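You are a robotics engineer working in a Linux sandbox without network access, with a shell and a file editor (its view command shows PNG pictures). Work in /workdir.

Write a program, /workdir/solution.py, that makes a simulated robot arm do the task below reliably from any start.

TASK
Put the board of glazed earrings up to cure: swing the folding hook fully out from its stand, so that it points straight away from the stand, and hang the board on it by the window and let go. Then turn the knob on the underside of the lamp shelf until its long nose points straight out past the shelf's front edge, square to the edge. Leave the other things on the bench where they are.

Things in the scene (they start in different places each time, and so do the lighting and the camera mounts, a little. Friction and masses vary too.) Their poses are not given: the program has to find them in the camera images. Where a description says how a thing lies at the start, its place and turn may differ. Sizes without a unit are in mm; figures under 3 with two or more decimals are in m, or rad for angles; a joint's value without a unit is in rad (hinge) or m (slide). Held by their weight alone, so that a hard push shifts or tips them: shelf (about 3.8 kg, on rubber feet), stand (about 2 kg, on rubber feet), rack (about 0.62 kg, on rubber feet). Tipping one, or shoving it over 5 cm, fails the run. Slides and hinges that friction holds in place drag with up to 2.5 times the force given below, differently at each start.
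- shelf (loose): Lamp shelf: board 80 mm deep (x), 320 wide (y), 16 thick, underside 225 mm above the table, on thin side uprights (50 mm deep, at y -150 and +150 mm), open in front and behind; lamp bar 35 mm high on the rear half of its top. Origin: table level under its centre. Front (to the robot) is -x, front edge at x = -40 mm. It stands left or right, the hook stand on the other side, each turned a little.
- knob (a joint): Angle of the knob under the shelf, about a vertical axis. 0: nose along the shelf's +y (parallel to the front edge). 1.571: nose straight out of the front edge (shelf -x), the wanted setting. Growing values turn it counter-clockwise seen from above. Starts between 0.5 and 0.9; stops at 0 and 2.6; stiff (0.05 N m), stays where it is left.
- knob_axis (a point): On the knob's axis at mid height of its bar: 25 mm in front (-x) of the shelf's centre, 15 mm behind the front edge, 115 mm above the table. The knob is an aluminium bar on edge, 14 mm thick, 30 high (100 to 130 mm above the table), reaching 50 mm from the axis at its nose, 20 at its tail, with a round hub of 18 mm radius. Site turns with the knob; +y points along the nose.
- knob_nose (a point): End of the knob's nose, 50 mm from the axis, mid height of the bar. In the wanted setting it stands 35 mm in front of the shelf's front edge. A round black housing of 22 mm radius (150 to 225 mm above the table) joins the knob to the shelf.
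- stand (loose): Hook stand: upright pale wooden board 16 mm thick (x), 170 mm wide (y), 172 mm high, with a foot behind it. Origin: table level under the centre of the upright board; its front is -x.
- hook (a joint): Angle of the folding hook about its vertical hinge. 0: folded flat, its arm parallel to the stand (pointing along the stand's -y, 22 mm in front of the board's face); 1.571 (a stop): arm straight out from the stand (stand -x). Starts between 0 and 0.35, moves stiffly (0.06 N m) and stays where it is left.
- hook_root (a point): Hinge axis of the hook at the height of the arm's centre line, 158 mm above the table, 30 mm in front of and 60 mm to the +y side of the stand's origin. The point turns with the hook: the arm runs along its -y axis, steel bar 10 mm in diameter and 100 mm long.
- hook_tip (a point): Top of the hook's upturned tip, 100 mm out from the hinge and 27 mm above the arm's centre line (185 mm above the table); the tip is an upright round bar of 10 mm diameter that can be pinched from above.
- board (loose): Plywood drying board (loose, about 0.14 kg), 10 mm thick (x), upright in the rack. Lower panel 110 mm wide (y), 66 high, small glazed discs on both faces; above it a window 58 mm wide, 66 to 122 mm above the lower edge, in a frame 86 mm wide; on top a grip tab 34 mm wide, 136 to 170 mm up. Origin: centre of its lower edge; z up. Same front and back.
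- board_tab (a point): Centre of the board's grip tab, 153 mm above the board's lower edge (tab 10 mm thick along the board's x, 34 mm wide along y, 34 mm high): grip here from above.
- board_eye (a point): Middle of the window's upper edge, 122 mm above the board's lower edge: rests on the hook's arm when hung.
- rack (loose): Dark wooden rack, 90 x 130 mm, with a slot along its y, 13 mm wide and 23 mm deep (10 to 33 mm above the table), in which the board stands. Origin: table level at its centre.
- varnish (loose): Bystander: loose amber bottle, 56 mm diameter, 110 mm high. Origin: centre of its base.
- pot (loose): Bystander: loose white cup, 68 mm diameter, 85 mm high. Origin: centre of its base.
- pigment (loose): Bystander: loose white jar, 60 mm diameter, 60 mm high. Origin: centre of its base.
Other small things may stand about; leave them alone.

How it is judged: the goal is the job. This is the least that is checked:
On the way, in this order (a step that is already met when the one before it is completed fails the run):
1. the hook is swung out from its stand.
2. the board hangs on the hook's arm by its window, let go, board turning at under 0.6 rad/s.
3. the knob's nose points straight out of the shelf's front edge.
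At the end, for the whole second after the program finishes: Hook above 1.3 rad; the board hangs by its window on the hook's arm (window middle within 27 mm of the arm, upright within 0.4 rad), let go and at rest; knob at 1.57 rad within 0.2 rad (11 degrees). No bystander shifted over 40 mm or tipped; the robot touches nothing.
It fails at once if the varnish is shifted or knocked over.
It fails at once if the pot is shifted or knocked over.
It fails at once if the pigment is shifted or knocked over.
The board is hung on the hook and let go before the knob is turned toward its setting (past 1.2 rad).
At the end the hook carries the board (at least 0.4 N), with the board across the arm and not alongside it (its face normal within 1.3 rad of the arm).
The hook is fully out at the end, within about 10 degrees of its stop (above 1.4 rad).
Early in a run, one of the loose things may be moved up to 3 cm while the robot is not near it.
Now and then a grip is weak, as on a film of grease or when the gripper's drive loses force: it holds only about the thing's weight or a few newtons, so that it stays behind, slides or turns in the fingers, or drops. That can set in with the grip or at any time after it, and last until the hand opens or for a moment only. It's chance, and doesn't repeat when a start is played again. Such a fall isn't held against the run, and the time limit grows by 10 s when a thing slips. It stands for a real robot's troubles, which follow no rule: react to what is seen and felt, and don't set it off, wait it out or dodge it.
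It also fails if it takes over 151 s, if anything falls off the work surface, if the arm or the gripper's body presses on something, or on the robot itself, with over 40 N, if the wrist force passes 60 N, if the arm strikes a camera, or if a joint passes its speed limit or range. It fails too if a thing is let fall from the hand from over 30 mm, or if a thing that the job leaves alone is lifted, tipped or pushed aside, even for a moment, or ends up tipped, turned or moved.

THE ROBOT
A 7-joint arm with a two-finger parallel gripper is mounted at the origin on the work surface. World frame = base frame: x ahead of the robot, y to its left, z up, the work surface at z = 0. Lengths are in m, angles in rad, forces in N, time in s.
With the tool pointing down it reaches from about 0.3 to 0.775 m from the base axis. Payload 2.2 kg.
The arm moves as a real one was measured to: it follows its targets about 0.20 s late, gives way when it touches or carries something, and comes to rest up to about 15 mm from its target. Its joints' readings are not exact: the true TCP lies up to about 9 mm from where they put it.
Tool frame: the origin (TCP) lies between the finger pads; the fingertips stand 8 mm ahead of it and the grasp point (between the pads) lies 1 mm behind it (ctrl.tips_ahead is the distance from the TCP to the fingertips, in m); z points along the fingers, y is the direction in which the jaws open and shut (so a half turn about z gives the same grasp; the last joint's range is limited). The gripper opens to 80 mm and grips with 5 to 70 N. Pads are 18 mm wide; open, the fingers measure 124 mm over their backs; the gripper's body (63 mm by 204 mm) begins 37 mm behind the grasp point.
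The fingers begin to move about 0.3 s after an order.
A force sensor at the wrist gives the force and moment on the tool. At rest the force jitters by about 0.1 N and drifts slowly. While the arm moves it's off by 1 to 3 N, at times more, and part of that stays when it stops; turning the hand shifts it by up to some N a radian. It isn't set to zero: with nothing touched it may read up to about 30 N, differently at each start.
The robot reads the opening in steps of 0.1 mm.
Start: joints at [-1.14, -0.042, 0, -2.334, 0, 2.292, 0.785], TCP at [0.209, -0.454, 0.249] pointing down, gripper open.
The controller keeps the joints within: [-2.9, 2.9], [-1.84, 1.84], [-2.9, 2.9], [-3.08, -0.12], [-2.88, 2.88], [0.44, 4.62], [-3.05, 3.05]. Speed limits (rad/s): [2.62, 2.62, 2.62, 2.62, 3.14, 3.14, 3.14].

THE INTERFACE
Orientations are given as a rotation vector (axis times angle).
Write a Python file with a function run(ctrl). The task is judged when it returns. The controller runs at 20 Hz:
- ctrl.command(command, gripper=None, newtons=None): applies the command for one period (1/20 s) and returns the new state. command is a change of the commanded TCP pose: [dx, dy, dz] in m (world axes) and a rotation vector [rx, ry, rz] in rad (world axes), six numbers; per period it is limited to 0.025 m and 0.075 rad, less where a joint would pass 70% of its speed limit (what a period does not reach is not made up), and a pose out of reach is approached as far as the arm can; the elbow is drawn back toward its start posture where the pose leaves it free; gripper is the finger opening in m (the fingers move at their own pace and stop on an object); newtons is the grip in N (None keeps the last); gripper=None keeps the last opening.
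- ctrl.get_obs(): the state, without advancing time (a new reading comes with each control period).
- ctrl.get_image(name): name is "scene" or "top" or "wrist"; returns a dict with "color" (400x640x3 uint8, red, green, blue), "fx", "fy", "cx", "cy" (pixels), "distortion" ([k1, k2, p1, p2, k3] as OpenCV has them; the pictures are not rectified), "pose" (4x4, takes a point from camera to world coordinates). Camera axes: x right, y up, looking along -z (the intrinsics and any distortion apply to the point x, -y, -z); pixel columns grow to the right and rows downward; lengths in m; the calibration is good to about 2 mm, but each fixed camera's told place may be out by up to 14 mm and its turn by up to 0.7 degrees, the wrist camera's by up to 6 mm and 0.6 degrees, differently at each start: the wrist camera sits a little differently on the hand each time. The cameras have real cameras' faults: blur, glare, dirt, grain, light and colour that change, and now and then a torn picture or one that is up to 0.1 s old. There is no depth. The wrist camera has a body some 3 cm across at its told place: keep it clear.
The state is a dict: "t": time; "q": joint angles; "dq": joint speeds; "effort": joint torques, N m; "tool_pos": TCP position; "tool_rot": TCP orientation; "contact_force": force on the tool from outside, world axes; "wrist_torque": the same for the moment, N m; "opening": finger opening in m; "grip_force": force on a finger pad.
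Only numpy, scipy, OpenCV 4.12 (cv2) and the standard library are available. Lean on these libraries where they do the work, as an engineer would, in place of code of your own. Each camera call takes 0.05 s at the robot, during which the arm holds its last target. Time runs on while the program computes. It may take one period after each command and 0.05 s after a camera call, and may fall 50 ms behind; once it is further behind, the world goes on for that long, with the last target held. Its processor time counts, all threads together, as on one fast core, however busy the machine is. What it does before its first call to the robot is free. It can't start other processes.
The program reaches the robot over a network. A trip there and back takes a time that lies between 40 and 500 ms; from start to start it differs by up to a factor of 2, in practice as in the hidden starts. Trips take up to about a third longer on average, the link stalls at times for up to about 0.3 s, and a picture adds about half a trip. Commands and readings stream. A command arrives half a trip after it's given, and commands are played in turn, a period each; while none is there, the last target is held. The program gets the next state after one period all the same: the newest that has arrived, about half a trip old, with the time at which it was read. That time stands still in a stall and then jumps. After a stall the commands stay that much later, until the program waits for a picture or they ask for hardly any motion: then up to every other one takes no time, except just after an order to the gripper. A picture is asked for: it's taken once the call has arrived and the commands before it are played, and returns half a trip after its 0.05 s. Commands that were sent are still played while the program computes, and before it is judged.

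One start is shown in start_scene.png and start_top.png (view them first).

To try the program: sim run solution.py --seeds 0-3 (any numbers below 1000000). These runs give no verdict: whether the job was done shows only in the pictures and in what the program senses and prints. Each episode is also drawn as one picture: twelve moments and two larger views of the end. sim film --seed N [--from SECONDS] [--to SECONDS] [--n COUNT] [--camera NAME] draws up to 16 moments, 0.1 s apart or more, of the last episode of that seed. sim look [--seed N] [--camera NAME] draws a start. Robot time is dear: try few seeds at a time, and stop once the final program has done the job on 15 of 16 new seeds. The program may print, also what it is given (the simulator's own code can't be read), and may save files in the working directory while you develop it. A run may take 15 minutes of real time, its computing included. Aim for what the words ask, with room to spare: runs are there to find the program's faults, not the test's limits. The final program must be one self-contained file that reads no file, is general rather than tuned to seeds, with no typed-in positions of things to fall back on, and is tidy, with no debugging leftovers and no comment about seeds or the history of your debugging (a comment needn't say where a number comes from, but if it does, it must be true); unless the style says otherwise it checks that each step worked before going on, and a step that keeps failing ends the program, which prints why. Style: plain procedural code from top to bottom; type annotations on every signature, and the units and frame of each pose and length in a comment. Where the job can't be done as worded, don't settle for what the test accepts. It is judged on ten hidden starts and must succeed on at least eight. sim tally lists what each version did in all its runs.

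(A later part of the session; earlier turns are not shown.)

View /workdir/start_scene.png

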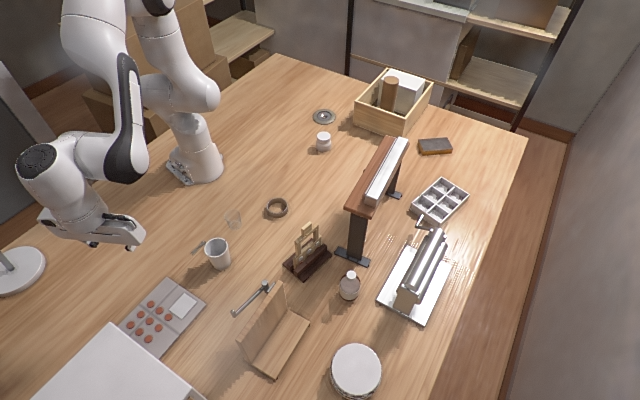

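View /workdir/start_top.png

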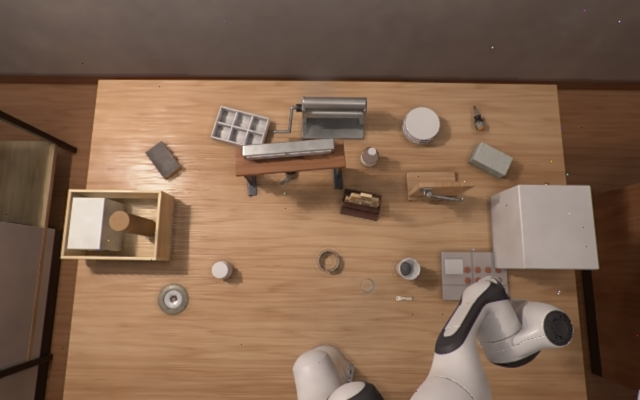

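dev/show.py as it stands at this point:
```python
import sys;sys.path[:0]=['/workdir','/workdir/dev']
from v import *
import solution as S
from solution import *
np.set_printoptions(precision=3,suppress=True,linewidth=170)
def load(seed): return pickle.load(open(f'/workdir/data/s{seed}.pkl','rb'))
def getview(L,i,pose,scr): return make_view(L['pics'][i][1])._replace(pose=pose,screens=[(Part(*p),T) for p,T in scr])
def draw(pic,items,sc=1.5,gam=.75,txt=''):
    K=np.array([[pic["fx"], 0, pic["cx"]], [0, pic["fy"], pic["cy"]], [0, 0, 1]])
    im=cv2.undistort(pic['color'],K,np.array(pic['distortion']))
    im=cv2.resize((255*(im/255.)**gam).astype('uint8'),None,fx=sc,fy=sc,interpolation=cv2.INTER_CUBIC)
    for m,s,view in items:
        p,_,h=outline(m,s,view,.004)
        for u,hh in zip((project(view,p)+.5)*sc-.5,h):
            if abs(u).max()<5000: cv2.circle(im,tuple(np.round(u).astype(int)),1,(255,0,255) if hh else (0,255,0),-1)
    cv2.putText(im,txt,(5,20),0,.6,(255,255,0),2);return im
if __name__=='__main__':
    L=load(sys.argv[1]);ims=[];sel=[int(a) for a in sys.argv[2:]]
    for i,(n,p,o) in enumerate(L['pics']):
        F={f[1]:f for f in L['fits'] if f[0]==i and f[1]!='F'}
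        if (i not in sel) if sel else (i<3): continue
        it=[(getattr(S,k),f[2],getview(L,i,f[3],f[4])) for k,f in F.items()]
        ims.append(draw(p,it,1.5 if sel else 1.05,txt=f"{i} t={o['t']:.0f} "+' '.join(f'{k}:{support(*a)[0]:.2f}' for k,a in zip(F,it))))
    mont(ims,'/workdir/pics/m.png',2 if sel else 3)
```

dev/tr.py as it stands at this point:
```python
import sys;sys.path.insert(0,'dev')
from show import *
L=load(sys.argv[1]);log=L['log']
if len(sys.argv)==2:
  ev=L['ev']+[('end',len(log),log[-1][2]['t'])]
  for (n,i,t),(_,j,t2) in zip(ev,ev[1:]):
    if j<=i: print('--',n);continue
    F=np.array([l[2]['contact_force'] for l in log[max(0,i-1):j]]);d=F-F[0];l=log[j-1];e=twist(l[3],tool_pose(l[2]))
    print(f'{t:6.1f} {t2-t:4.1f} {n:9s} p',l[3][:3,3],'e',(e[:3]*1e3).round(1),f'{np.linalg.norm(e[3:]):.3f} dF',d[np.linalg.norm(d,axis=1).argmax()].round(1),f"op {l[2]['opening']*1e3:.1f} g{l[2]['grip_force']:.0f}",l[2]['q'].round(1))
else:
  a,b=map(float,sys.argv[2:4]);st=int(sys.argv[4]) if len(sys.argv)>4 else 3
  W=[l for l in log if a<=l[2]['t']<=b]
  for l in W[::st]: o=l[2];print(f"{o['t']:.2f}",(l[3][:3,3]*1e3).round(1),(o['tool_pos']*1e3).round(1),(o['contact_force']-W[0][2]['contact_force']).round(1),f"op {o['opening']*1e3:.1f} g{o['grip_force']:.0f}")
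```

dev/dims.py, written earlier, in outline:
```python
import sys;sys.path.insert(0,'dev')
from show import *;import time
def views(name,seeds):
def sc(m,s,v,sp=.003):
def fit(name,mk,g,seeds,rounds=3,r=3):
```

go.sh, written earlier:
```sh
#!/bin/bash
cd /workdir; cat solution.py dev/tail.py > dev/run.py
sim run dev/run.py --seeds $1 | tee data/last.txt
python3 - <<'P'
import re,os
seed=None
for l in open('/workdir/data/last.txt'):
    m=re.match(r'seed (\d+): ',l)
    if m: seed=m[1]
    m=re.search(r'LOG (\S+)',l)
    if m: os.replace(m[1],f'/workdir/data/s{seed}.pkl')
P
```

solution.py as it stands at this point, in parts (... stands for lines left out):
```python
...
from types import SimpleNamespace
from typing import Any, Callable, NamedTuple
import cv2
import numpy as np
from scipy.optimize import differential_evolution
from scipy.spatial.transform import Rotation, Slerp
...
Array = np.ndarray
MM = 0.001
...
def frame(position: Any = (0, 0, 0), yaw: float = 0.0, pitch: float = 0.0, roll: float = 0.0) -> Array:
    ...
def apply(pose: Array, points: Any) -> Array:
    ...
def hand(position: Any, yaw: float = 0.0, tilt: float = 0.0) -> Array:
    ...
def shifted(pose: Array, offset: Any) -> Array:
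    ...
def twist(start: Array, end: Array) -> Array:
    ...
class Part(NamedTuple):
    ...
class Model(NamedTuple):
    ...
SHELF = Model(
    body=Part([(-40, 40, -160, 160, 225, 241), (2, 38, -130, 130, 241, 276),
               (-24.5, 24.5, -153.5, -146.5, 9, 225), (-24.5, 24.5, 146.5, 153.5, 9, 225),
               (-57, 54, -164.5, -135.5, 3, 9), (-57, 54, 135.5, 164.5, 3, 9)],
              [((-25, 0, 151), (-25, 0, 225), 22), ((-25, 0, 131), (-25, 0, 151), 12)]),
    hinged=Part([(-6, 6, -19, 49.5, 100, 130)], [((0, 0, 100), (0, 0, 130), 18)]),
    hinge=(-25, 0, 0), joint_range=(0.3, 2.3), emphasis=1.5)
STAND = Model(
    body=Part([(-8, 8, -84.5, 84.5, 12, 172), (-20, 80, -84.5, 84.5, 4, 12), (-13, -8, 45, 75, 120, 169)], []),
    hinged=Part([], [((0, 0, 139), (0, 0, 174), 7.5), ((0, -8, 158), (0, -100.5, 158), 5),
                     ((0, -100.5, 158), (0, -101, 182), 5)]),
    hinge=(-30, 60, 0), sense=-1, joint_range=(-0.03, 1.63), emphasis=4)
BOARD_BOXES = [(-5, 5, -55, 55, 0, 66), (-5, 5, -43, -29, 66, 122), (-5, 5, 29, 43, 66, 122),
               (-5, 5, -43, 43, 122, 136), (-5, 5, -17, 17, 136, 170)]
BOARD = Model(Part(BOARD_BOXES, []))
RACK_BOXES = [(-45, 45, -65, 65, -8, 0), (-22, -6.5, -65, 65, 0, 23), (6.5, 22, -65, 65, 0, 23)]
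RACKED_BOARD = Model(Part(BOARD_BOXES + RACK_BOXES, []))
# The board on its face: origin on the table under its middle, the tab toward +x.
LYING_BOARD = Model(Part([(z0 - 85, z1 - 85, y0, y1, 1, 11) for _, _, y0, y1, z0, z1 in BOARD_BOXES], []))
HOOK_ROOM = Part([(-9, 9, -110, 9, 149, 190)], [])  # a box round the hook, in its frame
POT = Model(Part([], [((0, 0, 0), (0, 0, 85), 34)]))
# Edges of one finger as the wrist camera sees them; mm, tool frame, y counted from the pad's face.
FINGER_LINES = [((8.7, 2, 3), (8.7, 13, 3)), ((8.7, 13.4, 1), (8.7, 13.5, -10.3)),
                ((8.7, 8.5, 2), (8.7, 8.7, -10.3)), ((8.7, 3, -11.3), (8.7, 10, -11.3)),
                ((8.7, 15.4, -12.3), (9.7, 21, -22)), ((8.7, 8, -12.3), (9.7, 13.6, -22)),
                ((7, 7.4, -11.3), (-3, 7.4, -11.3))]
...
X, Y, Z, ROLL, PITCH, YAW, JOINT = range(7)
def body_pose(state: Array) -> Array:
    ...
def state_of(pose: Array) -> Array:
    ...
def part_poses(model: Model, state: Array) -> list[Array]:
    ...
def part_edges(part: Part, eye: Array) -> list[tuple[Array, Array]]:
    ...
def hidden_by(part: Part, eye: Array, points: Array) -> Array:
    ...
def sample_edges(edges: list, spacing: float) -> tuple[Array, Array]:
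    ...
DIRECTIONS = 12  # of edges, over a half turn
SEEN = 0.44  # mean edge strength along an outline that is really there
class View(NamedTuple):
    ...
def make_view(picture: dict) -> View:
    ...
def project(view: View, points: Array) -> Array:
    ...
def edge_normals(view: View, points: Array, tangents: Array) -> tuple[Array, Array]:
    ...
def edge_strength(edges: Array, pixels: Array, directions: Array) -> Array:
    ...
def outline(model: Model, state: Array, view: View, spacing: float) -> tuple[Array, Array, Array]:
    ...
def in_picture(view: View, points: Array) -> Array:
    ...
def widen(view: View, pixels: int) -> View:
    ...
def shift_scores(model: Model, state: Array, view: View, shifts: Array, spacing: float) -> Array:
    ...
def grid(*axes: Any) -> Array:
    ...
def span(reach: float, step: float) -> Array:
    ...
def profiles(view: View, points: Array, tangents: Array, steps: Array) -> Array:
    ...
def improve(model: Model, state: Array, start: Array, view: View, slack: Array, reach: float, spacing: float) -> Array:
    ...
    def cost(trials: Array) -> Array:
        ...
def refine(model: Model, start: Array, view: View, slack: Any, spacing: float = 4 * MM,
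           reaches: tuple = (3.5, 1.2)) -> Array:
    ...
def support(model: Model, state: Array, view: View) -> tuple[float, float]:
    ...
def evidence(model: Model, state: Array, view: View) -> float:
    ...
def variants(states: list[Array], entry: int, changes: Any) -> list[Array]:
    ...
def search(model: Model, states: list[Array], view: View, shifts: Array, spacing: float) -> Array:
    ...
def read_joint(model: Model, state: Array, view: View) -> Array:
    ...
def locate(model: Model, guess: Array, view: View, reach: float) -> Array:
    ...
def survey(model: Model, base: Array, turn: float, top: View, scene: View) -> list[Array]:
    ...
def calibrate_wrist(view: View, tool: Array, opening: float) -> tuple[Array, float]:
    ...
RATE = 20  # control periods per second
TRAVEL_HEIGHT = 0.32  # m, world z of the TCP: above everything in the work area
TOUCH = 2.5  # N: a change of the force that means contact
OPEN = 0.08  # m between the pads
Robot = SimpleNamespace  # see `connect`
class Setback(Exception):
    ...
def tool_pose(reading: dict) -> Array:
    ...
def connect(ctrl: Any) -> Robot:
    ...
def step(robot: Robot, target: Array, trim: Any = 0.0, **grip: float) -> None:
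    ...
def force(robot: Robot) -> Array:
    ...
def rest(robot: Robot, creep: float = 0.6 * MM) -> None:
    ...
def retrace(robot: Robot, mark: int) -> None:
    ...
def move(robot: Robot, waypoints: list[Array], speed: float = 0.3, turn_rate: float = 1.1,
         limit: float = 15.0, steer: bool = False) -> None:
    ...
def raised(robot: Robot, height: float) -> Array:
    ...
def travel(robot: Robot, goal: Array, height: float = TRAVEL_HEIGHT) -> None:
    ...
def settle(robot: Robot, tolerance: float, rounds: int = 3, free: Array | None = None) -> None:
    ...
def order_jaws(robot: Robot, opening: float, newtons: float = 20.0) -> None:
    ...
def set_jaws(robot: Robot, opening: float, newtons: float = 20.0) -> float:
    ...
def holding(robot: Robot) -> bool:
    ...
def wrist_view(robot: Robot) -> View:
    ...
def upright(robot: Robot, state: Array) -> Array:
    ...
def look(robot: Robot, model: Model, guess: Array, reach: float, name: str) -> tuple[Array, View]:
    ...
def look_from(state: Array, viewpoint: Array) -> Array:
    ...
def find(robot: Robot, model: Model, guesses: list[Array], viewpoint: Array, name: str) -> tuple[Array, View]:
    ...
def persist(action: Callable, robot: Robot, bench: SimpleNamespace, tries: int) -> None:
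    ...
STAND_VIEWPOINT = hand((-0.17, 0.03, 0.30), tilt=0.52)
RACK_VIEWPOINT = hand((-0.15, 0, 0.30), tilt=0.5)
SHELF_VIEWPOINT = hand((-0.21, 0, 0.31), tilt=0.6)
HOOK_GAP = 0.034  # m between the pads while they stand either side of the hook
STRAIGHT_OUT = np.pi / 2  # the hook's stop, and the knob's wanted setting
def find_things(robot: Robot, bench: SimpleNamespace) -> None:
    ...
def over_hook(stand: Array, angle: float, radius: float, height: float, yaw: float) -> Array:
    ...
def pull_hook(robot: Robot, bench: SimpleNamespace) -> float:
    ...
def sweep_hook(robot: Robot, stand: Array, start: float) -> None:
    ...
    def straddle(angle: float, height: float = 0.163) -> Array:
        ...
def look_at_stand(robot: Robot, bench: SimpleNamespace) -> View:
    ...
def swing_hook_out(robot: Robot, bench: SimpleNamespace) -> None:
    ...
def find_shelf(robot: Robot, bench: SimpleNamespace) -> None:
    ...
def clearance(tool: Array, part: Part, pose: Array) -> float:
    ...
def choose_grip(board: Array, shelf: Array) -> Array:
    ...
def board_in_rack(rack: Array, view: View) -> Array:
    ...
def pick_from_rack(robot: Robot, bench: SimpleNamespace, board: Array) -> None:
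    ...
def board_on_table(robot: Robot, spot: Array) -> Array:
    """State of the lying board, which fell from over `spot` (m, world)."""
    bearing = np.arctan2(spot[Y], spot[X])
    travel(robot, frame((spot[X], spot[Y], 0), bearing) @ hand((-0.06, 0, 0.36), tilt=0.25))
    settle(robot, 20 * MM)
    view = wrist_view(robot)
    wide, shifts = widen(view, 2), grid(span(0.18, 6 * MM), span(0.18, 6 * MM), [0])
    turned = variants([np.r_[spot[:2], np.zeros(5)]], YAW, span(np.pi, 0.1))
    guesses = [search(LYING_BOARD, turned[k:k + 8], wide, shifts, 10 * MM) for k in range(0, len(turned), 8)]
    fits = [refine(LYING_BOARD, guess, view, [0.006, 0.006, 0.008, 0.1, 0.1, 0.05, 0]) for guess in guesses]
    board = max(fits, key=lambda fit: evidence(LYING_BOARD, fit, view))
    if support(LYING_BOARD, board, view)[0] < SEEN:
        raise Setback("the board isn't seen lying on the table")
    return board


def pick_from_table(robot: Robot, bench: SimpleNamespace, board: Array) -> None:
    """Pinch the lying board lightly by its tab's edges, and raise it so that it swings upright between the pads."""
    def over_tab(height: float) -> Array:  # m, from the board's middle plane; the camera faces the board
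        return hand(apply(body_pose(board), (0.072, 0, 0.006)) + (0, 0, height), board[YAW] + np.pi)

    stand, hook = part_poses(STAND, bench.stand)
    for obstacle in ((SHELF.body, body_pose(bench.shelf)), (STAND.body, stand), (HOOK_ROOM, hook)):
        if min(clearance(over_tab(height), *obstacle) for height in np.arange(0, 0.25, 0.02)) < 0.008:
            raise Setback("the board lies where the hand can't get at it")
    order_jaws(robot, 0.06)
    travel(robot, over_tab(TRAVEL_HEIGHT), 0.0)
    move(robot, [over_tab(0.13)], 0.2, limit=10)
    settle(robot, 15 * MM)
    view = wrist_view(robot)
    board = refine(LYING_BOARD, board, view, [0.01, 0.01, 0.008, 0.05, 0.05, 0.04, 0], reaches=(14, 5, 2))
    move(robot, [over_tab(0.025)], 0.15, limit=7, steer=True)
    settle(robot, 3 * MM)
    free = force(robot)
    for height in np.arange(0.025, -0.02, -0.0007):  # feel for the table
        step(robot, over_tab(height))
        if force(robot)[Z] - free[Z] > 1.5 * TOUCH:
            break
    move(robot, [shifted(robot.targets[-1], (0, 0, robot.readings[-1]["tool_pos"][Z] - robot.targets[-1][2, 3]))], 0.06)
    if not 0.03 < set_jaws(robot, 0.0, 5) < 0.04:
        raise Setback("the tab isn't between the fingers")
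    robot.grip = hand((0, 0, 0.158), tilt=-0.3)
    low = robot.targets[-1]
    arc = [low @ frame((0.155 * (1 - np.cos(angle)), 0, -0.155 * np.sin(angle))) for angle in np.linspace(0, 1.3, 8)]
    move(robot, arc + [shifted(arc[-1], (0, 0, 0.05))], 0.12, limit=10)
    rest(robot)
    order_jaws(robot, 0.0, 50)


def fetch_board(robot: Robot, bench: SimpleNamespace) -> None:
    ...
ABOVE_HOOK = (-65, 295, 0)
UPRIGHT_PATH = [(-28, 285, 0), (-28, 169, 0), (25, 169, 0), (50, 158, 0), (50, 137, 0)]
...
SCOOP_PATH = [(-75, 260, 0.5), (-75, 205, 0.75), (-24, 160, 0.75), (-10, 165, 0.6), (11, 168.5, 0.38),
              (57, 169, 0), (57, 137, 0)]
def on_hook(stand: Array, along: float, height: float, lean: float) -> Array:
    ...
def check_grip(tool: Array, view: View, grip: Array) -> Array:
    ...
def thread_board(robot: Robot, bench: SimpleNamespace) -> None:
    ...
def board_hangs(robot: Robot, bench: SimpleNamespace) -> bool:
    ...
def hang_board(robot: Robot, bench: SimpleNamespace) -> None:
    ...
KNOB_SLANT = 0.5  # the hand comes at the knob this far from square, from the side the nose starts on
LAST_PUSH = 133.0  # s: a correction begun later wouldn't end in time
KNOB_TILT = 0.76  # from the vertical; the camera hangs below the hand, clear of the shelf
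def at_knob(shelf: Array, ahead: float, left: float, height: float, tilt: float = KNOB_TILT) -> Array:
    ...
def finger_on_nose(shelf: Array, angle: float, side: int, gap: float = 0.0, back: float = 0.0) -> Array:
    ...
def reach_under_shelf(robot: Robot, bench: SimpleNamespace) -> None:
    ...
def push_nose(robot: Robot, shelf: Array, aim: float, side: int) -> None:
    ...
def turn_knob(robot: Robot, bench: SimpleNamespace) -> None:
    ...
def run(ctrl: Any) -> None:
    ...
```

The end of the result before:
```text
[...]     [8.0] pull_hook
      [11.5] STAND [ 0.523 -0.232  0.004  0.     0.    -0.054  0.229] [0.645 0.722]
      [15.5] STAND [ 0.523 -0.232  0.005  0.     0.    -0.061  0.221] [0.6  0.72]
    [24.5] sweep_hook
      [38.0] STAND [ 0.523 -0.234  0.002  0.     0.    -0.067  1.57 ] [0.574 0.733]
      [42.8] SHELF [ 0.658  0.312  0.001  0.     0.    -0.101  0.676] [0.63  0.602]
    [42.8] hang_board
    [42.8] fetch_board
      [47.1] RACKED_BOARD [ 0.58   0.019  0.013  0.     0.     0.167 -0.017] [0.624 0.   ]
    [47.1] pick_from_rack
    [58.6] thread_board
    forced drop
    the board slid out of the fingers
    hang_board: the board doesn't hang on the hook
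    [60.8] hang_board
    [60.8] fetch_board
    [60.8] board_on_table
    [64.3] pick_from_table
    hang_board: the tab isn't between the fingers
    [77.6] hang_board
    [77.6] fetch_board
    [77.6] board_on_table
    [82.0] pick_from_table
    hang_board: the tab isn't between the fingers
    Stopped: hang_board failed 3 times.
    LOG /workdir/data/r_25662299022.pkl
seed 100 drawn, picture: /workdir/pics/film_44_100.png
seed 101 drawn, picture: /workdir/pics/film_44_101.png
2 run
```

```bash
cd /workdir && python3 dev/show.py 100 7 8 9 && cp pics/m.png pics/m1.png; python3 dev/show.py 101 9 10 11 12; python3 dev/tr.py 101 | tail -32
```

View /workdir/pics/m1.png

View /workdir/pics/m.png

```text
  52.5  3.0 settle    p [0.578 0.019 0.163] e [-0.5  0.4  0.1] 0.008 dF [-2.1 -0.5 -0.6] op 40.0 g0 [ 0.1  0.3 -0.  -2.1  0.   2.4 -1. ]
  55.5  1.4 set_jaws  p [0.578 0.019 0.163] e [-0.3  0.2 -0.1] 0.010 dF [ 0.2 -0.2  0.4] op 9.7 g50 [ 0.1  0.3 -0.  -2.1  0.   2.4 -1. ]
  56.8  1.8 move      p [0.578 0.018 0.198] e [  1.7   0.3 -10.6] 0.021 dF [-0.9 -1.1 -2.5] op 9.7 g50 [ 0.   0.3 -0.  -2.1  0.   2.4 -1. ]
-- thread_board
  58.6  1.8 move      p [ 0.342 -0.153  0.351] e [180.7 113.9  -5.4] 0.150 dF [1.  0.3 4. ] op 13.8 g0 [-0.  -0.1 -0.1 -2.1  0.   2.  -1. ]
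  60.4  0.3 set_jaws  p [ 0.342 -0.153  0.351] e [102.3  52.9  -3.7] 0.074 dF [-2.8  1.4  1.7] op 21.7 g0 [-0.1 -0.3 -0.1 -2.3 -0.   2.  -1. ]
-- hang_board
  60.8  0.1 fetch_board p [ 0.342 -0.153  0.351] e [85.8 41.  -3.4] 0.059 dF [ 1.5 -0.1 -0.3] op 21.7 g0 [-0.1 -0.3 -0.1 -2.4 -0.   2.  -1. ]
-- board_on_table
  60.8  1.8 move      p [ 0.477 -0.024  0.36 ] e [-56.6 -49.6  -6.9] 0.655 dF [-2.9  1.3 -2.1] op 80.1 g0 [-0.3 -0.5  0.1 -2.5  0.1  2.2 -0.1]
  62.6  1.8 settle    p [ 0.477 -0.024  0.36 ] e [-5.3 -2.2 -4.8] 0.036 dF [ 2.3 -2.2  2.2] op 80.1 g0 [-0.4 -0.4  0.3 -2.5  0.1  2.3  0.6]
  64.3  1.1 pick_from_table p [ 0.477 -0.024  0.36 ] e [-5.2 -1.6 -4.5] 0.034 dF [-0.2 -0.2  0.2] op 80.1 g0 [-0.3 -0.4  0.2 -2.5  0.1  2.3  0.7]
  65.5  1.4 move      p [0.344 0.173 0.335] e [  81.2 -102.6    6.7] 0.628 dF [ 1.7 -1.4  1.7] op 59.9 g0 [-0.2 -0.4  0.4 -2.5  0.1  2.2  1.4]
  66.8  1.5 move      p [0.344 0.173 0.145] e [-1.  -4.2 90.4] 0.033 dF [-0.4  4.3 -0.3] op 59.9 g0 [ 0.1 -0.4  0.4 -2.7  0.2  2.3  2.2]
  68.4  1.8 settle    p [0.344 0.173 0.145] e [-1.9 -4.8 -2.4] 0.043 dF [-1.5  2.6  0.3] op 59.9 g0 [ 0.2 -0.1  0.3 -2.8  0.1  2.6  2.3]
  70.2  1.3 move      p [0.344 0.18  0.049] e [ 1.3 -8.3 75.7] 0.023 dF [-1.4 -0.6  0.8] op 59.9 g0 [ 0.3 -0.1  0.2 -2.8  0.1  2.7  2.3]
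  71.5  4.3 settle    p [0.344 0.18  0.004] e [-1.7 -1.7 12.9] 0.040 dF [ 2.3 -0.7  0.1] op 59.9 g0 [ 0.4  0.3  0.  -2.7 -0.1  3.   2.4]
  75.7  0.5 move      p [0.344 0.18  0.017] e [-1.6 -1.5 -4.3] 0.040 dF [-4.8 -2.8  9. ] op 59.9 g5 [ 0.4  0.4  0.  -2.7 -0.1  3.   2.4]
  76.2  1.4 set_jaws  p [0.344 0.18  0.017] e [ 0.  -0.4 -3.6] 0.032 dF [ 4.4  2.  -9.3] op 27.8 g4 [ 0.4  0.4  0.  -2.7 -0.   3.   2.4]
-- hang_board
  77.6  0.1 fetch_board p [0.344 0.18  0.017] e [ 0.  -0.4 -3.6] 0.032 dF [ 0.1  0.  -0.1] op 27.8 g4 [ 0.4  0.4  0.  -2.7 -0.   3.   2.4]
-- board_on_table
  77.6  2.4 move      p [ 0.477 -0.024  0.36 ] e [-75.  116.1 -26. ] 0.628 dF [-1.5  3.5  2.2] op 80.1 g0 [ 0.4 -0.5 -0.2 -2.5 -0.1  2.1  1.8]
  80.0  2.0 settle    p [ 0.477 -0.024  0.36 ] e [-3.5  2.7 -3.2] 0.035 dF [-2.7  0.2  3.5] op 80.1 g0 [ 0.3 -0.4 -0.3 -2.4 -0.2  2.3  0.9]
  82.0  1.0 pick_from_table p [ 0.477 -0.024  0.36 ] e [-3.3  1.9 -3. ] 0.039 dF [ 0.2  0.1 -0.1] op 80.1 g0 [ 0.2 -0.4 -0.2 -2.4 -0.2  2.3  0.9]
  83.0  1.3 move      p [0.349 0.177 0.34 ] e [  99.1 -130.7    8.8] 0.694 dF [-1.2 -2.5  1.4] op 60.1 g0 [ 0.2 -0.4 -0.  -2.5 -0.1  2.2  1.3]
  84.3  1.5 move      p [0.349 0.177 0.15 ] e [  1.9  -1.1 105.4] 0.040 dF [0.5 2.7 0.4] op 59.9 g0 [ 0.3 -0.4  0.2 -2.6  0.1  2.3  2.1]
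  85.8  1.9 settle    p [0.349 0.177 0.15 ] e [-0.1  0.2 -1.3] 0.044 dF [-1.  -1.1 -1.8] op 59.9 g0 [ 0.3 -0.1  0.2 -2.7  0.1  2.6  2.2]
  87.7  1.3 move      p [0.346 0.182 0.052] e [ 3.2 -3.3 71.8] 0.028 dF [ 0.5 -0.5  1.2] op 59.9 g0 [ 0.4 -0.   0.1 -2.7  0.   2.7  2.2]
  89.0  5.4 settle    p [0.346 0.182 0.007] e [-0.5 -0.6 12.4] 0.007 dF [ 0.8  0.6 -1.1] op 59.9 g0 [ 0.5  0.3  0.  -2.7 -0.   3.   2.3]
  94.3  0.5 move      p [0.346 0.182 0.019] e [-0.4 -0.5 -7. ] 0.007 dF [-0.4 -0.7 -0.3] op 59.9 g0 [ 0.5  0.4  0.  -2.7 -0.   3.1  2.3]
  94.8  1.4 set_jaws  p [0.346 0.182 0.019] e [ 1.7  0.6 -6.5] 0.006 dF [-4.9 -2.7  9.7] op 24.8 g4 [ 0.5  0.4 -0.  -2.7 -0.   3.1  2.3]
```

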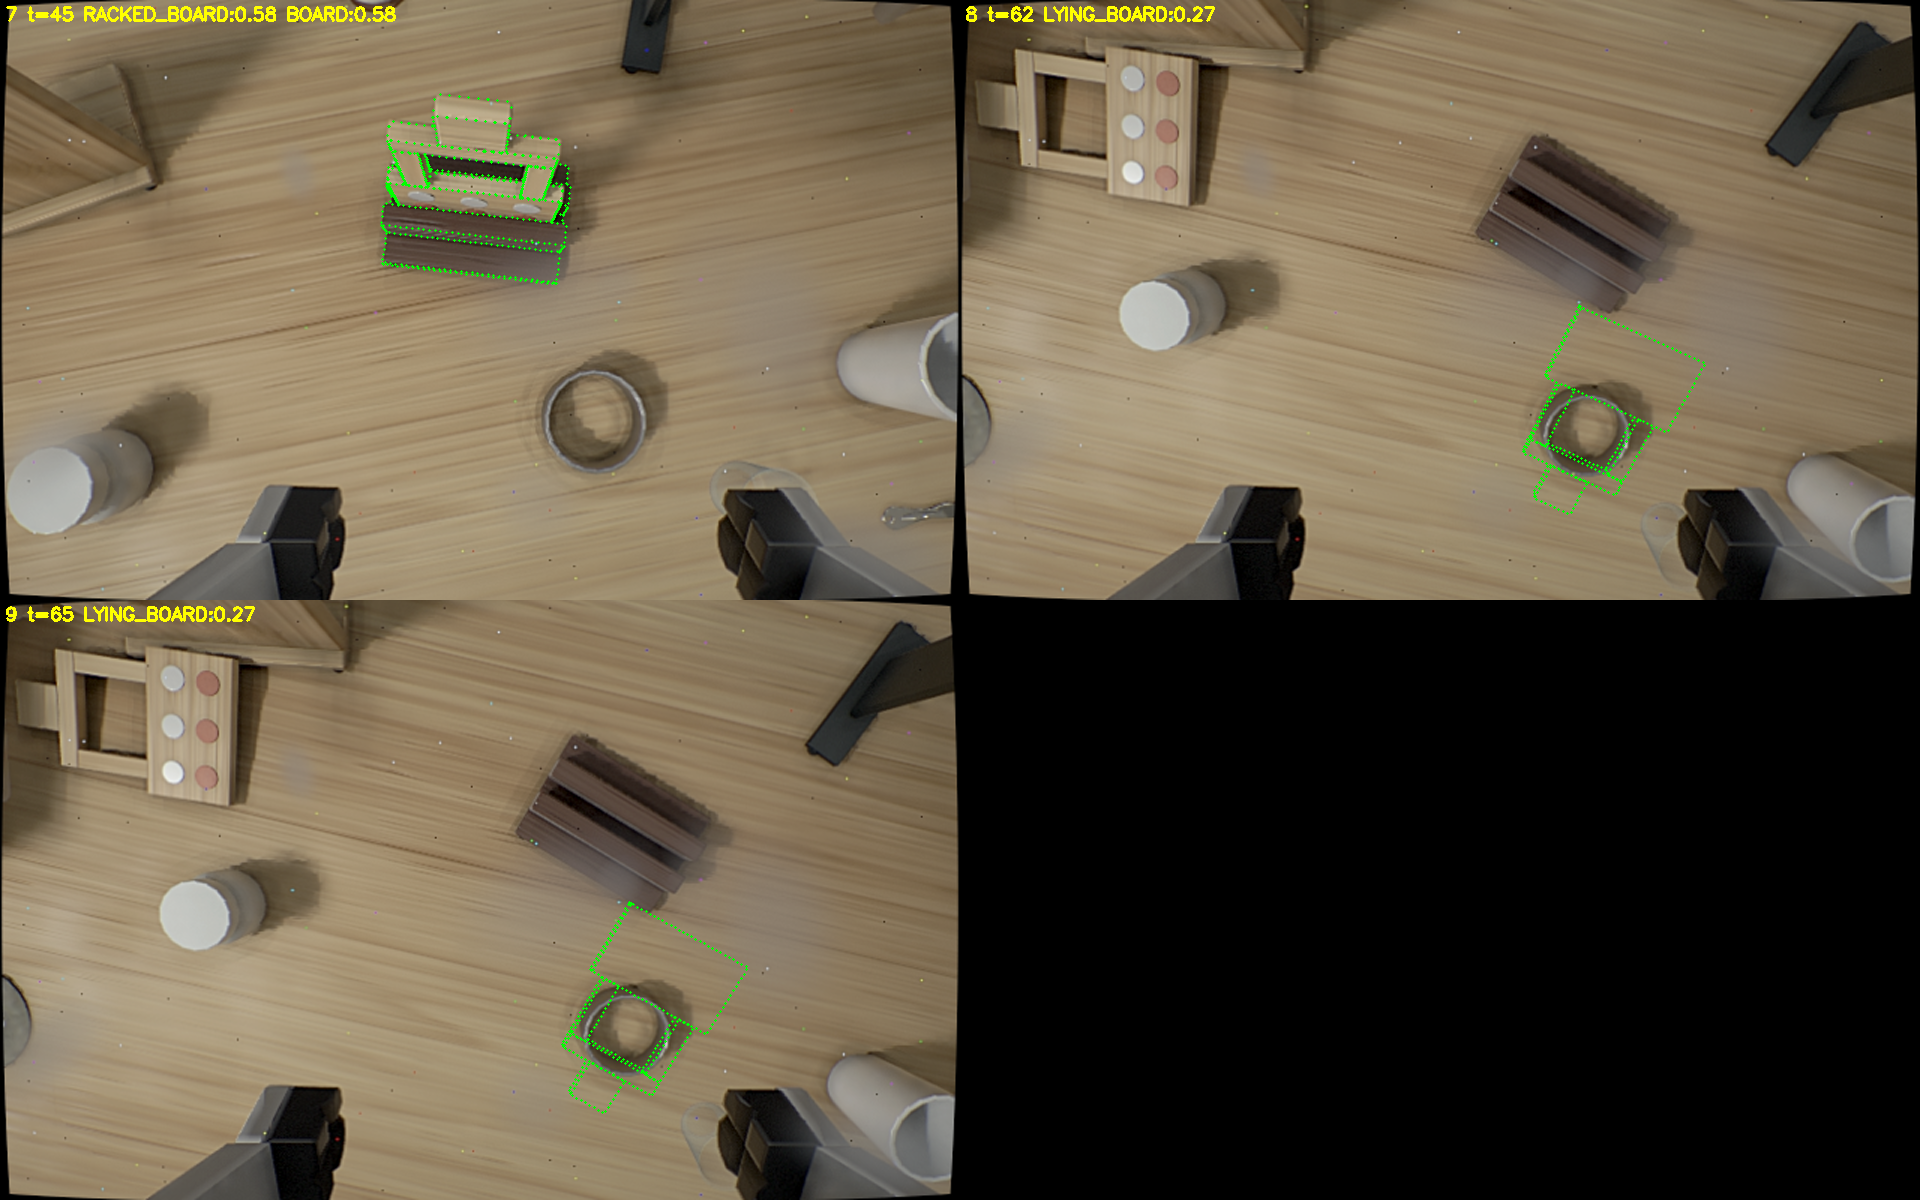

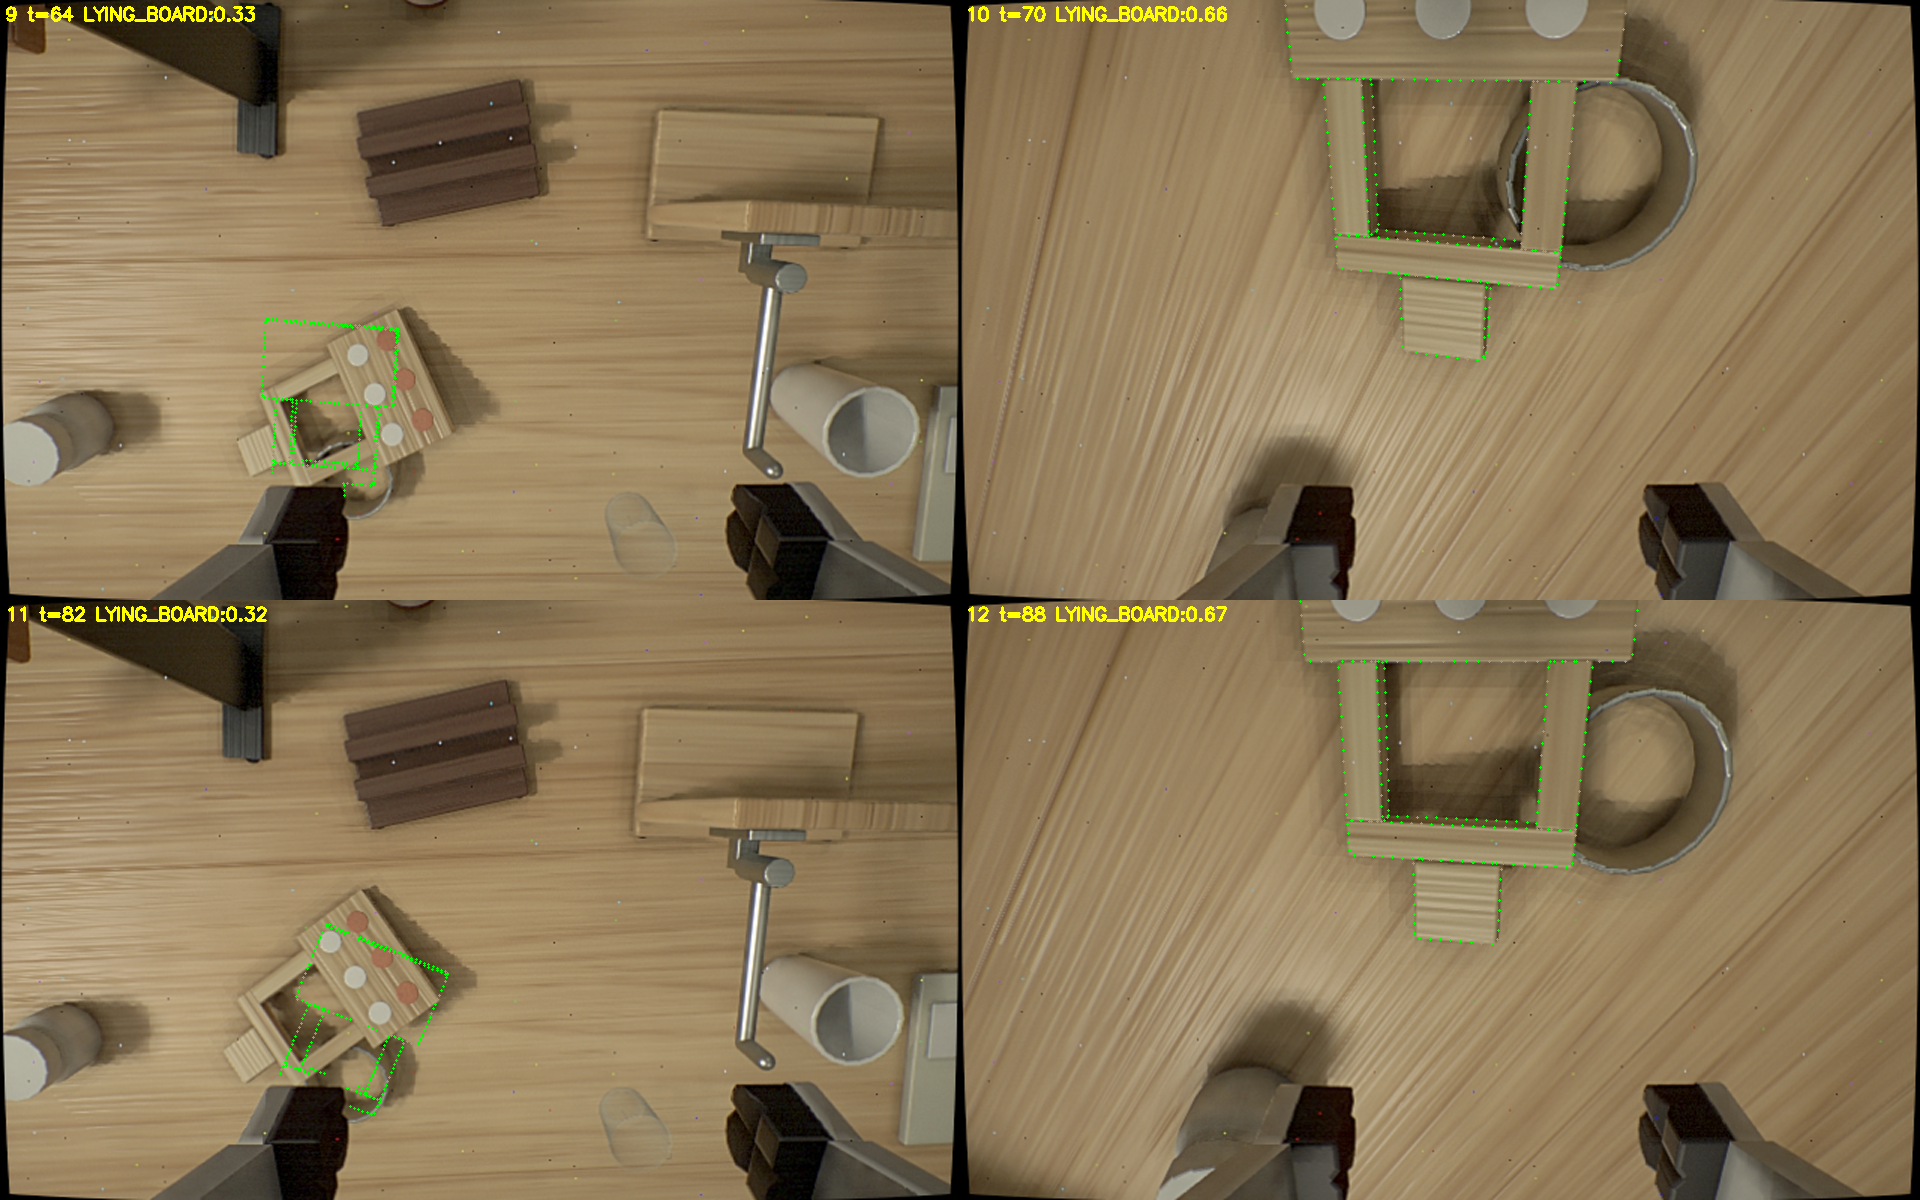

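```bash
cd /workdir && python3 dev/tr.py 101 73.5 78 2; python3 - <<'E'
import sys;sys.path.insert(0,'dev')
from show import *
L=load(101)
for f in L['fits']:
    if f[0] in(10,12):print(f[2])
E
sim film --seed 101 --from 70 --to 78 --n 8; sim tally | tail -2
```

```text
73.52 [343.6 180.3  34.9] [342.2 178.3  47.4] [0. 0. 0.] op 59.9 g0
73.62 [343.6 180.3  33.5] [341.9 178.2  46.1] [ 0.2 -0.2 -0.2] op 59.9 g0
73.71 [343.6 180.3  32.1] [341.8 178.1  44.7] [-0.2 -0.5 -0.6] op 59.9 g0
73.82 [343.6 180.3  30.7] [341.8 178.1  43.2] [ 0.1 -0.5 -0.2] op 59.9 g0
73.89 [343.6 180.3  29.3] [341.8 178.1  42.2] [-0.2 -0.6 -0.2] op 59.9 g0
74.01 [343.6 180.3  27.9] [341.8 178.2  40.6] [-0.2 -0.4 -0.8] op 59.9 g0
74.12 [343.6 180.3  26.5] [341.8 178.2  39.1] [ 0.1 -0.7 -0.5] op 59.9 g0
74.22 [343.6 180.3  25.1] [341.8 178.2  37.7] [-0.3 -0.5 -0.3] op 59.9 g0
74.32 [343.6 180.3  23.7] [341.8 178.2  36.3] [-0.4 -0.3 -0.2] op 59.9 g0
74.41 [343.6 180.3  22.3] [341.8 178.3  35. ] [-0.3 -0.5 -0.3] op 59.9 g0
74.51 [343.6 180.3  20.9] [341.8 178.3  33.7] [-0.5 -0.5  0.2] op 59.9 g0
74.60 [343.6 180.3  19.5] [341.9 178.3  32.4] [-1.  -0.4 -0.2] op 59.9 g0
74.70 [343.6 180.3  18.1] [341.9 178.3  31. ] [-0.5 -0.7  0.4] op 59.9 g0
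74.82 [343.6 180.3  16.7] [341.9 178.4  29.4] [-0.3 -0.4 -0.5] op 59.9 g0
74.92 [343.6 180.3  15.3] [341.9 178.4  28. ] [-0.8 -0.5 -0.4] op 59.9 g0
75.02 [343.6 180.3  13.9] [341.9 178.4  26.7] [-0.7 -0.2 -0.1] op 59.9 g0
75.11 [343.6 180.3  12.5] [341.9 178.4  25.4] [-0.  -0.2 -0.2] op 59.9 g0
75.22 [343.6 180.3  11.1] [341.9 178.5  23.9] [ 0.1  0.2 -0.8] op 59.9 g0
75.31 [343.6 180.3   9.7] [341.9 178.5  22.7] [-0.1  0.1 -0.2] op 59.9 g0
75.42 [343.6 180.3   8.3] [341.9 178.5  21.2] [ 0.3  0.  -0.2] op 59.9 g0
75.51 [343.6 180.3   6.9] [341.9 178.6  19.9] [ 0.1 -0.  -0.3] op 59.9 g0
75.62 [343.6 180.3   5.5] [341.9 178.6  18.4] [ 0.   0.1 -0.6] op 59.9 g0
75.72 [343.6 180.3   4.1] [341.9 178.6  17. ] [ 0.   0.1 -0.4] op 59.9 g0
75.80 [343.6 180.3   4.8] [341.9 178.7  15.9] [ 0.1 -0.1 -0.2] op 59.9 g0
75.91 [343.6 180.3   8.1] [341.9 178.7  14.4] [-0.4 -0.4 -0.5] op 59.9 g0
76.02 [343.6 180.3  13. ] [341.9 178.7  12.9] [-0.2 -1.1  1.1] op 59.9 g1
76.11 [343.6 180.3  16.3] [342.  178.8  12.7] [-4.8 -2.6  8. ] op 59.9 g4
76.21 [343.6 180.3  17. ] [342.  178.8  12.7] [-4.5 -2.5  8.5] op 59.9 g5
76.32 [343.6 180.3  17. ] [342.  178.8  12.7] [-4.9 -2.9  8.6] op 59.9 g5
76.42 [343.6 180.3  17. ] [342.  178.8  12.7] [-5.1 -2.9  8.9] op 59.9 g5
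76.52 [343.6 180.3  17. ] [342.  178.8  12.7] [-4.9 -2.9  8.8] op 59.9 g5
76.61 [343.6 180.3  17. ] [342.  178.9  12.8] [-5.  -2.9  7.5] op 59.9 g4
76.72 [343.6 180.3  17. ] [342.  178.9  12.8] [-4.7 -2.5  5. ] op 59.9 g3
76.82 [343.6 180.3  17. ] [342.  178.9  12.8] [-4.7 -2.4  4.4] op 59.9 g3
76.92 [343.6 180.3  17. ] [342.  179.   12.8] [-3.2 -1.7  3.3] op 59.9 g2
77.02 [343.6 180.3  17. ] [342.  179.   12.9] [-3.5 -1.9  3.4] op 59.9 g2
77.10 [343.6 180.3  17. ] [342.4 179.2  13. ] [-0.2 -0.7 -0.5] op 57.2 g0
77.21 [343.6 180.3  17. ] [343.2 179.6  13.3] [-0.1 -0.5 -0.2] op 47.5 g0
77.31 [343.6 180.3  17. ] [343.5 179.7  13.4] [-0.1 -0.4 -0.3] op 37.7 g0
77.42 [343.6 180.3  17. ] [343.5 179.8  13.4] [ 0.  -0.6 -0.3] op 27.8 g4
77.52 [343.6 180.3  17. ] [343.6 179.8  13.5] [ 0.  -0.5 -0.7] op 27.8 g4
77.62 [343.6 180.3  17. ] [343.6 179.9  13.5] [ 0.1 -0.3 -0.6] op 27.8 g4
77.71 [343.6 180.3  18. ] [343.6 179.9  13.5] [ 0.3 -0.7 -0.3] op 27.8 g4
77.81 [343.6 180.3  23.8] [343.7 179.9  13.5] [ 0.4 -0.6 -0.7] op 27.8 g4
77.92 [343.6 180.3  38.4] [343.7 180.   13.5] [ 0.1 -0.6 -0.3] op 27.8 g4
[0.373 0.115 0.019 0.284 0.016 2.017 0.   ]
[ 0.385  0.122  0.019  0.204 -0.019  2.164  0.   ]
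picture: /workdir/pics/part_2_101.png
version 7, dev/run.py: 2 runs, on seeds 100-101; peak wrist force 11 N, highest fall 164 mm, largest shift of a thing to be left alone 1 mm
The program as it stands hasn't run.
```

```bash
cd /workdir && python3 - <<'E'
s=open('solution.py').read()
def rep(a,b):
    global s
    assert s.count(a)==1,(s.count(a),a)
    s=s.replace(a,b)
i=s.index("    move(robot, [over_tab(0.025)], 0.15");j=s.index("    if not 0.03 < set_jaws")
s=s[:i]+'''    move(robot, [over_tab(0.02)], 0.15, limit=7, steer=True)
    settle(robot, 3 * MM)
    free = force(robot)
    move(robot, [over_tab(0.003)], 0.03, limit=20, steer=True)
    settle(robot, 1.5 * MM, 2, free)
    if force(robot)[Z] - free[Z] > TOUCH:  # the fingertips stand on the table
        move(robot, [over_tab(0.006)], 0.03)
'''+s[j:]
rep("grid(span(0.18, 6 * MM), span(0.18, 6 * MM), [0])","grid(span(0.28, 7 * MM), span(0.28, 7 * MM), [0, 0.015])")
rep("hand((-0.06, 0, 0.36), tilt=0.25)","hand((-0.09, 0, 0.42), tilt=0.25)")
rep("search(LYING_BOARD, turned[k:k + 8], wide, shifts, 10 * MM)","search(LYING_BOARD, turned[k:k + 8], wide, shifts, 14 * MM)")
open('solution.py','w').write(s)
E
cat > dev/t12.py <<'E'
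import sys;sys.path.insert(0,'dev')
from dims import *
S.travel=S.settle=lambda *a,**k:None
ims=[]
for sd,sp in ((100,[.44,.16,.3]),(101,[.54,-.03,.3])):
    for v,s,p in views('LYING_BOARD',[sd]):
        if v.pose[2,3]<.35: continue
        S.wrist_view=lambda r:v;t=time.process_time()
        try: b=board_on_table(None,np.array(sp));print(b,support(LYING_BOARD,b,v),time.process_time()-t)
        except Setback as e: print(e)
E
python3 dev/t12.py
```

```text
[ 0.509  0.399  0.007 -0.139  0.017  1.633  0.   ] (0.6850664591051868, 0.0) 1.593919369
[ 0.509  0.399  0.007 -0.139  0.018  1.632  0.   ] (0.6852793480522444, 0.0) 1.4823293800000004
[0.374 0.106 0.012 0.249 0.019 2.004 0.   ] (0.5938671320134943, 0.0) 1.331122649
[ 0.387  0.116  0.011  0.185 -0.044  2.148  0.   ] (0.6225879848403418, 0.0) 1.3792536900000005
```

```bash
cd /workdir && dev/go.sh 101,102 12; python3 dev/tr.py 101 | sed -n '/board_on_table/,$p' | head -50
```

```text
seed 101: ran (83.68 s, 7.81 s of it while the program computed)
  peaks (forces smoothed over 0.04 s; joint_speed as a share of its limit): {'wrist_N': 26.42, 'joint_speed': 0.53}
  printed:
      [8.2] STAND [ 0.546 -0.236  0.002  0.     0.    -0.07   0.223] [0.588 0.702]
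    [8.2] pull_hook
      [11.9] STAND [ 0.524 -0.232  0.004  0.     0.    -0.054  0.229] [0.649 0.718]
      [15.9] STAND [ 0.523 -0.232  0.005  0.     0.    -0.061  0.222] [0.601 0.725]
    [25.1] sweep_hook
      [38.7] STAND [ 0.523 -0.234  0.002  0.     0.    -0.068  1.569] [0.577 0.718]
      [43.4] SHELF [ 0.658  0.312  0.001  0.     0.    -0.101  0.675] [0.631 0.599]
    [43.4] hang_board
    [43.4] fetch_board
      [47.8] RACKED_BOARD [ 0.579  0.019  0.013  0.     0.     0.168 -0.004] [0.625 0.   ]
    [47.8] pick_from_rack
    [59.4] thread_board
    forced drop
    the board slid out of the fingers
    hang_board: the board doesn't hang on the hook
    [61.4] hang_board
    [61.4] fetch_board
    [61.5] board_on_table
    [65.0] pick_from_table
    hang_board: the tab isn't between the fingers
    [78.9] hang_board
    [78.9] fetch_board
    [79.0] board_on_table
    hang_board: the hand met something on its way
    Stopped: hang_board failed 3 times.
    LOG /workdir/data/r_25885883478.pkl
seed 102: ran (65.31 s, 8.47 s of it while the program computed)
  peaks (forces smoothed over 0.04 s; joint_speed as a share of its limit): {'wrist_N': 6.01, 'joint_speed': 0.44}
  printed:
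      [9.8] STAND [0.582 0.275 0.    0.    0.    0.022 0.207] [0.586 0.699]
    [9.8] pull_hook
      [14.4] STAND [0.584 0.272 0.005 0.    0.    0.026 0.206] [0.643 0.732]
    [22.1] sweep_hook
      [35.0] STAND [0.581 0.275 0.001 0.    0.    0.022 1.569] [0.595 0.705]
      [39.4] SHELF [ 0.587 -0.18   0.001  0.     0.    -0.098  0.591] [0.614 0.538]
    [39.4] hang_board
    [39.4] fetch_board
      [42.9] RACKED_BOARD [ 0.433 -0.015  0.011  0.     0.     0.502  0.012] [0.567 0.   ]
    [42.9] pick_from_rack
    [53.2] thread_board
    forced drop
    the board slid out of the fingers
    hang_board: the board doesn't hang on the hook
    [55.2] hang_board
    [55.2] fetch_board
    [55.2] board_on_table
    [58.7] pick_from_table
    hang_board: the board lies where the hand can't get at it
    [58.7] hang_board
    [58.7] fetch_board
    [60.2] board_on_table
    [62.4] pick_from_table
    hang_board: the board lies where the hand can't get at it
    Stopped: hang_board failed 3 times.
    LOG /workdir/data/r_25865195755.pkl
seed 101 drawn, picture: /workdir/pics/film_46_101.png
seed 102 drawn, picture: /workdir/pics/film_46_102.png
2 run
-- board_on_table
  61.5  1.8 move      p [ 0.466 -0.007  0.42 ] e [-44.4 -51.6 -30.4] 0.638 dF [-1.  -2.4 -3.1] op 80.1 g0 [-0.3 -0.5  0.1 -2.4  0.1  2.1 -0.1]
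  63.2  1.8 settle    p [ 0.466 -0.007  0.42 ] e [-5.2 -3.1 -5.7] 0.041 dF [1.6 0.6 2.3] op 80.1 g0 [-0.3 -0.5  0.3 -2.4  0.1  2.1  0.6]
  65.0  1.4 pick_from_table p [ 0.466 -0.007  0.42 ] e [-5.  -1.6 -5.5] 0.036 dF [0.2 0.7 0. ] op 80.1 g0 [-0.2 -0.5  0.2 -2.4  0.1  2.1  0.7]
  66.5  1.5 move      p [0.377 0.198 0.32 ] e [ 48.9 -99.9  44.7] 0.631 dF [-0.9 -1.1  1.6] op 59.9 g0 [-0.2 -0.5  0.4 -2.4  0.1  2.1  1.5]
  67.9  1.5 move      p [0.377 0.198 0.13 ] e [-1.1 -4.9 89. ] 0.036 dF [ 2.5  1.4 -4. ] op 59.9 g0 [ 0.1 -0.2  0.4 -2.6  0.2  2.4  2.3]
  69.4  1.8 settle    p [0.377 0.198 0.13 ] e [-2.5 -5.2 -2.9] 0.045 dF [-1.7 -1.  -1. ] op 59.9 g0 [ 0.2  0.   0.3 -2.6  0.   2.6  2.4]
  71.2  1.3 move      p [0.379 0.197 0.025] e [-2.8 -2.7 77.5] 0.028 dF [-0.2  0.7  1.9] op 59.9 g0 [ 0.3  0.1  0.2 -2.6 -0.   2.7  2.4]
  72.5  1.0 settle    p [0.379 0.197 0.025] e [-0.6 -0.3  2.1] 0.041 dF [-1.1 -0.7  1.8] op 59.9 g0 [ 0.4  0.4  0.1 -2.6 -0.1  2.9  2.5]
  73.6  0.8 move      p [0.379 0.197 0.008] e [-0.4 -0.7 18.6] 0.040 dF [ 0.2 -0.5 -0.2] op 59.9 g0 [ 0.4  0.4  0.1 -2.6 -0.1  2.9  2.5]
  74.4  3.0 settle    p [0.379 0.197 0.008] e [ 1.6  0.4 10.9] 0.007 dF [-4.5 -1.7 18.5] op 60.1 g9 [ 0.4  0.4  0.  -2.6 -0.   3.   2.5]
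  77.4  0.4 move      p [0.379 0.197 0.011] e [1.7 0.4 7.9] 0.007 dF [-0.1 -0.3 -0.2] op 60.1 g9 [ 0.4  0.4  0.  -2.6 -0.   3.   2.5]
  77.8  1.2 set_jaws  p [0.379 0.197 0.011] e [-0.6  0.1  8.1] 0.005 dF [ 0.2  1.1 -4. ] op 46.7 g9 [ 0.4  0.4  0.  -2.6 -0.   3.   2.5]
-- hang_board
  78.9  0.0 fetch_board p [0.379 0.197 0.011] e [-0.6  0.1  8.1] 0.005 dF [ 0.1 -0.   0. ] op 46.7 g9 [ 0.4  0.4  0.  -2.6 -0.   3.   2.5]
-- board_on_table
  79.0  2.9 move      p [0.379 0.197 0.011] e [-6.5 -2.1  0.8] 0.015 dF [-15.2  -7.1  16.3] op 79.9 g3 [ 0.5  0.4  0.  -2.6 -0.   3.   2.5]
```

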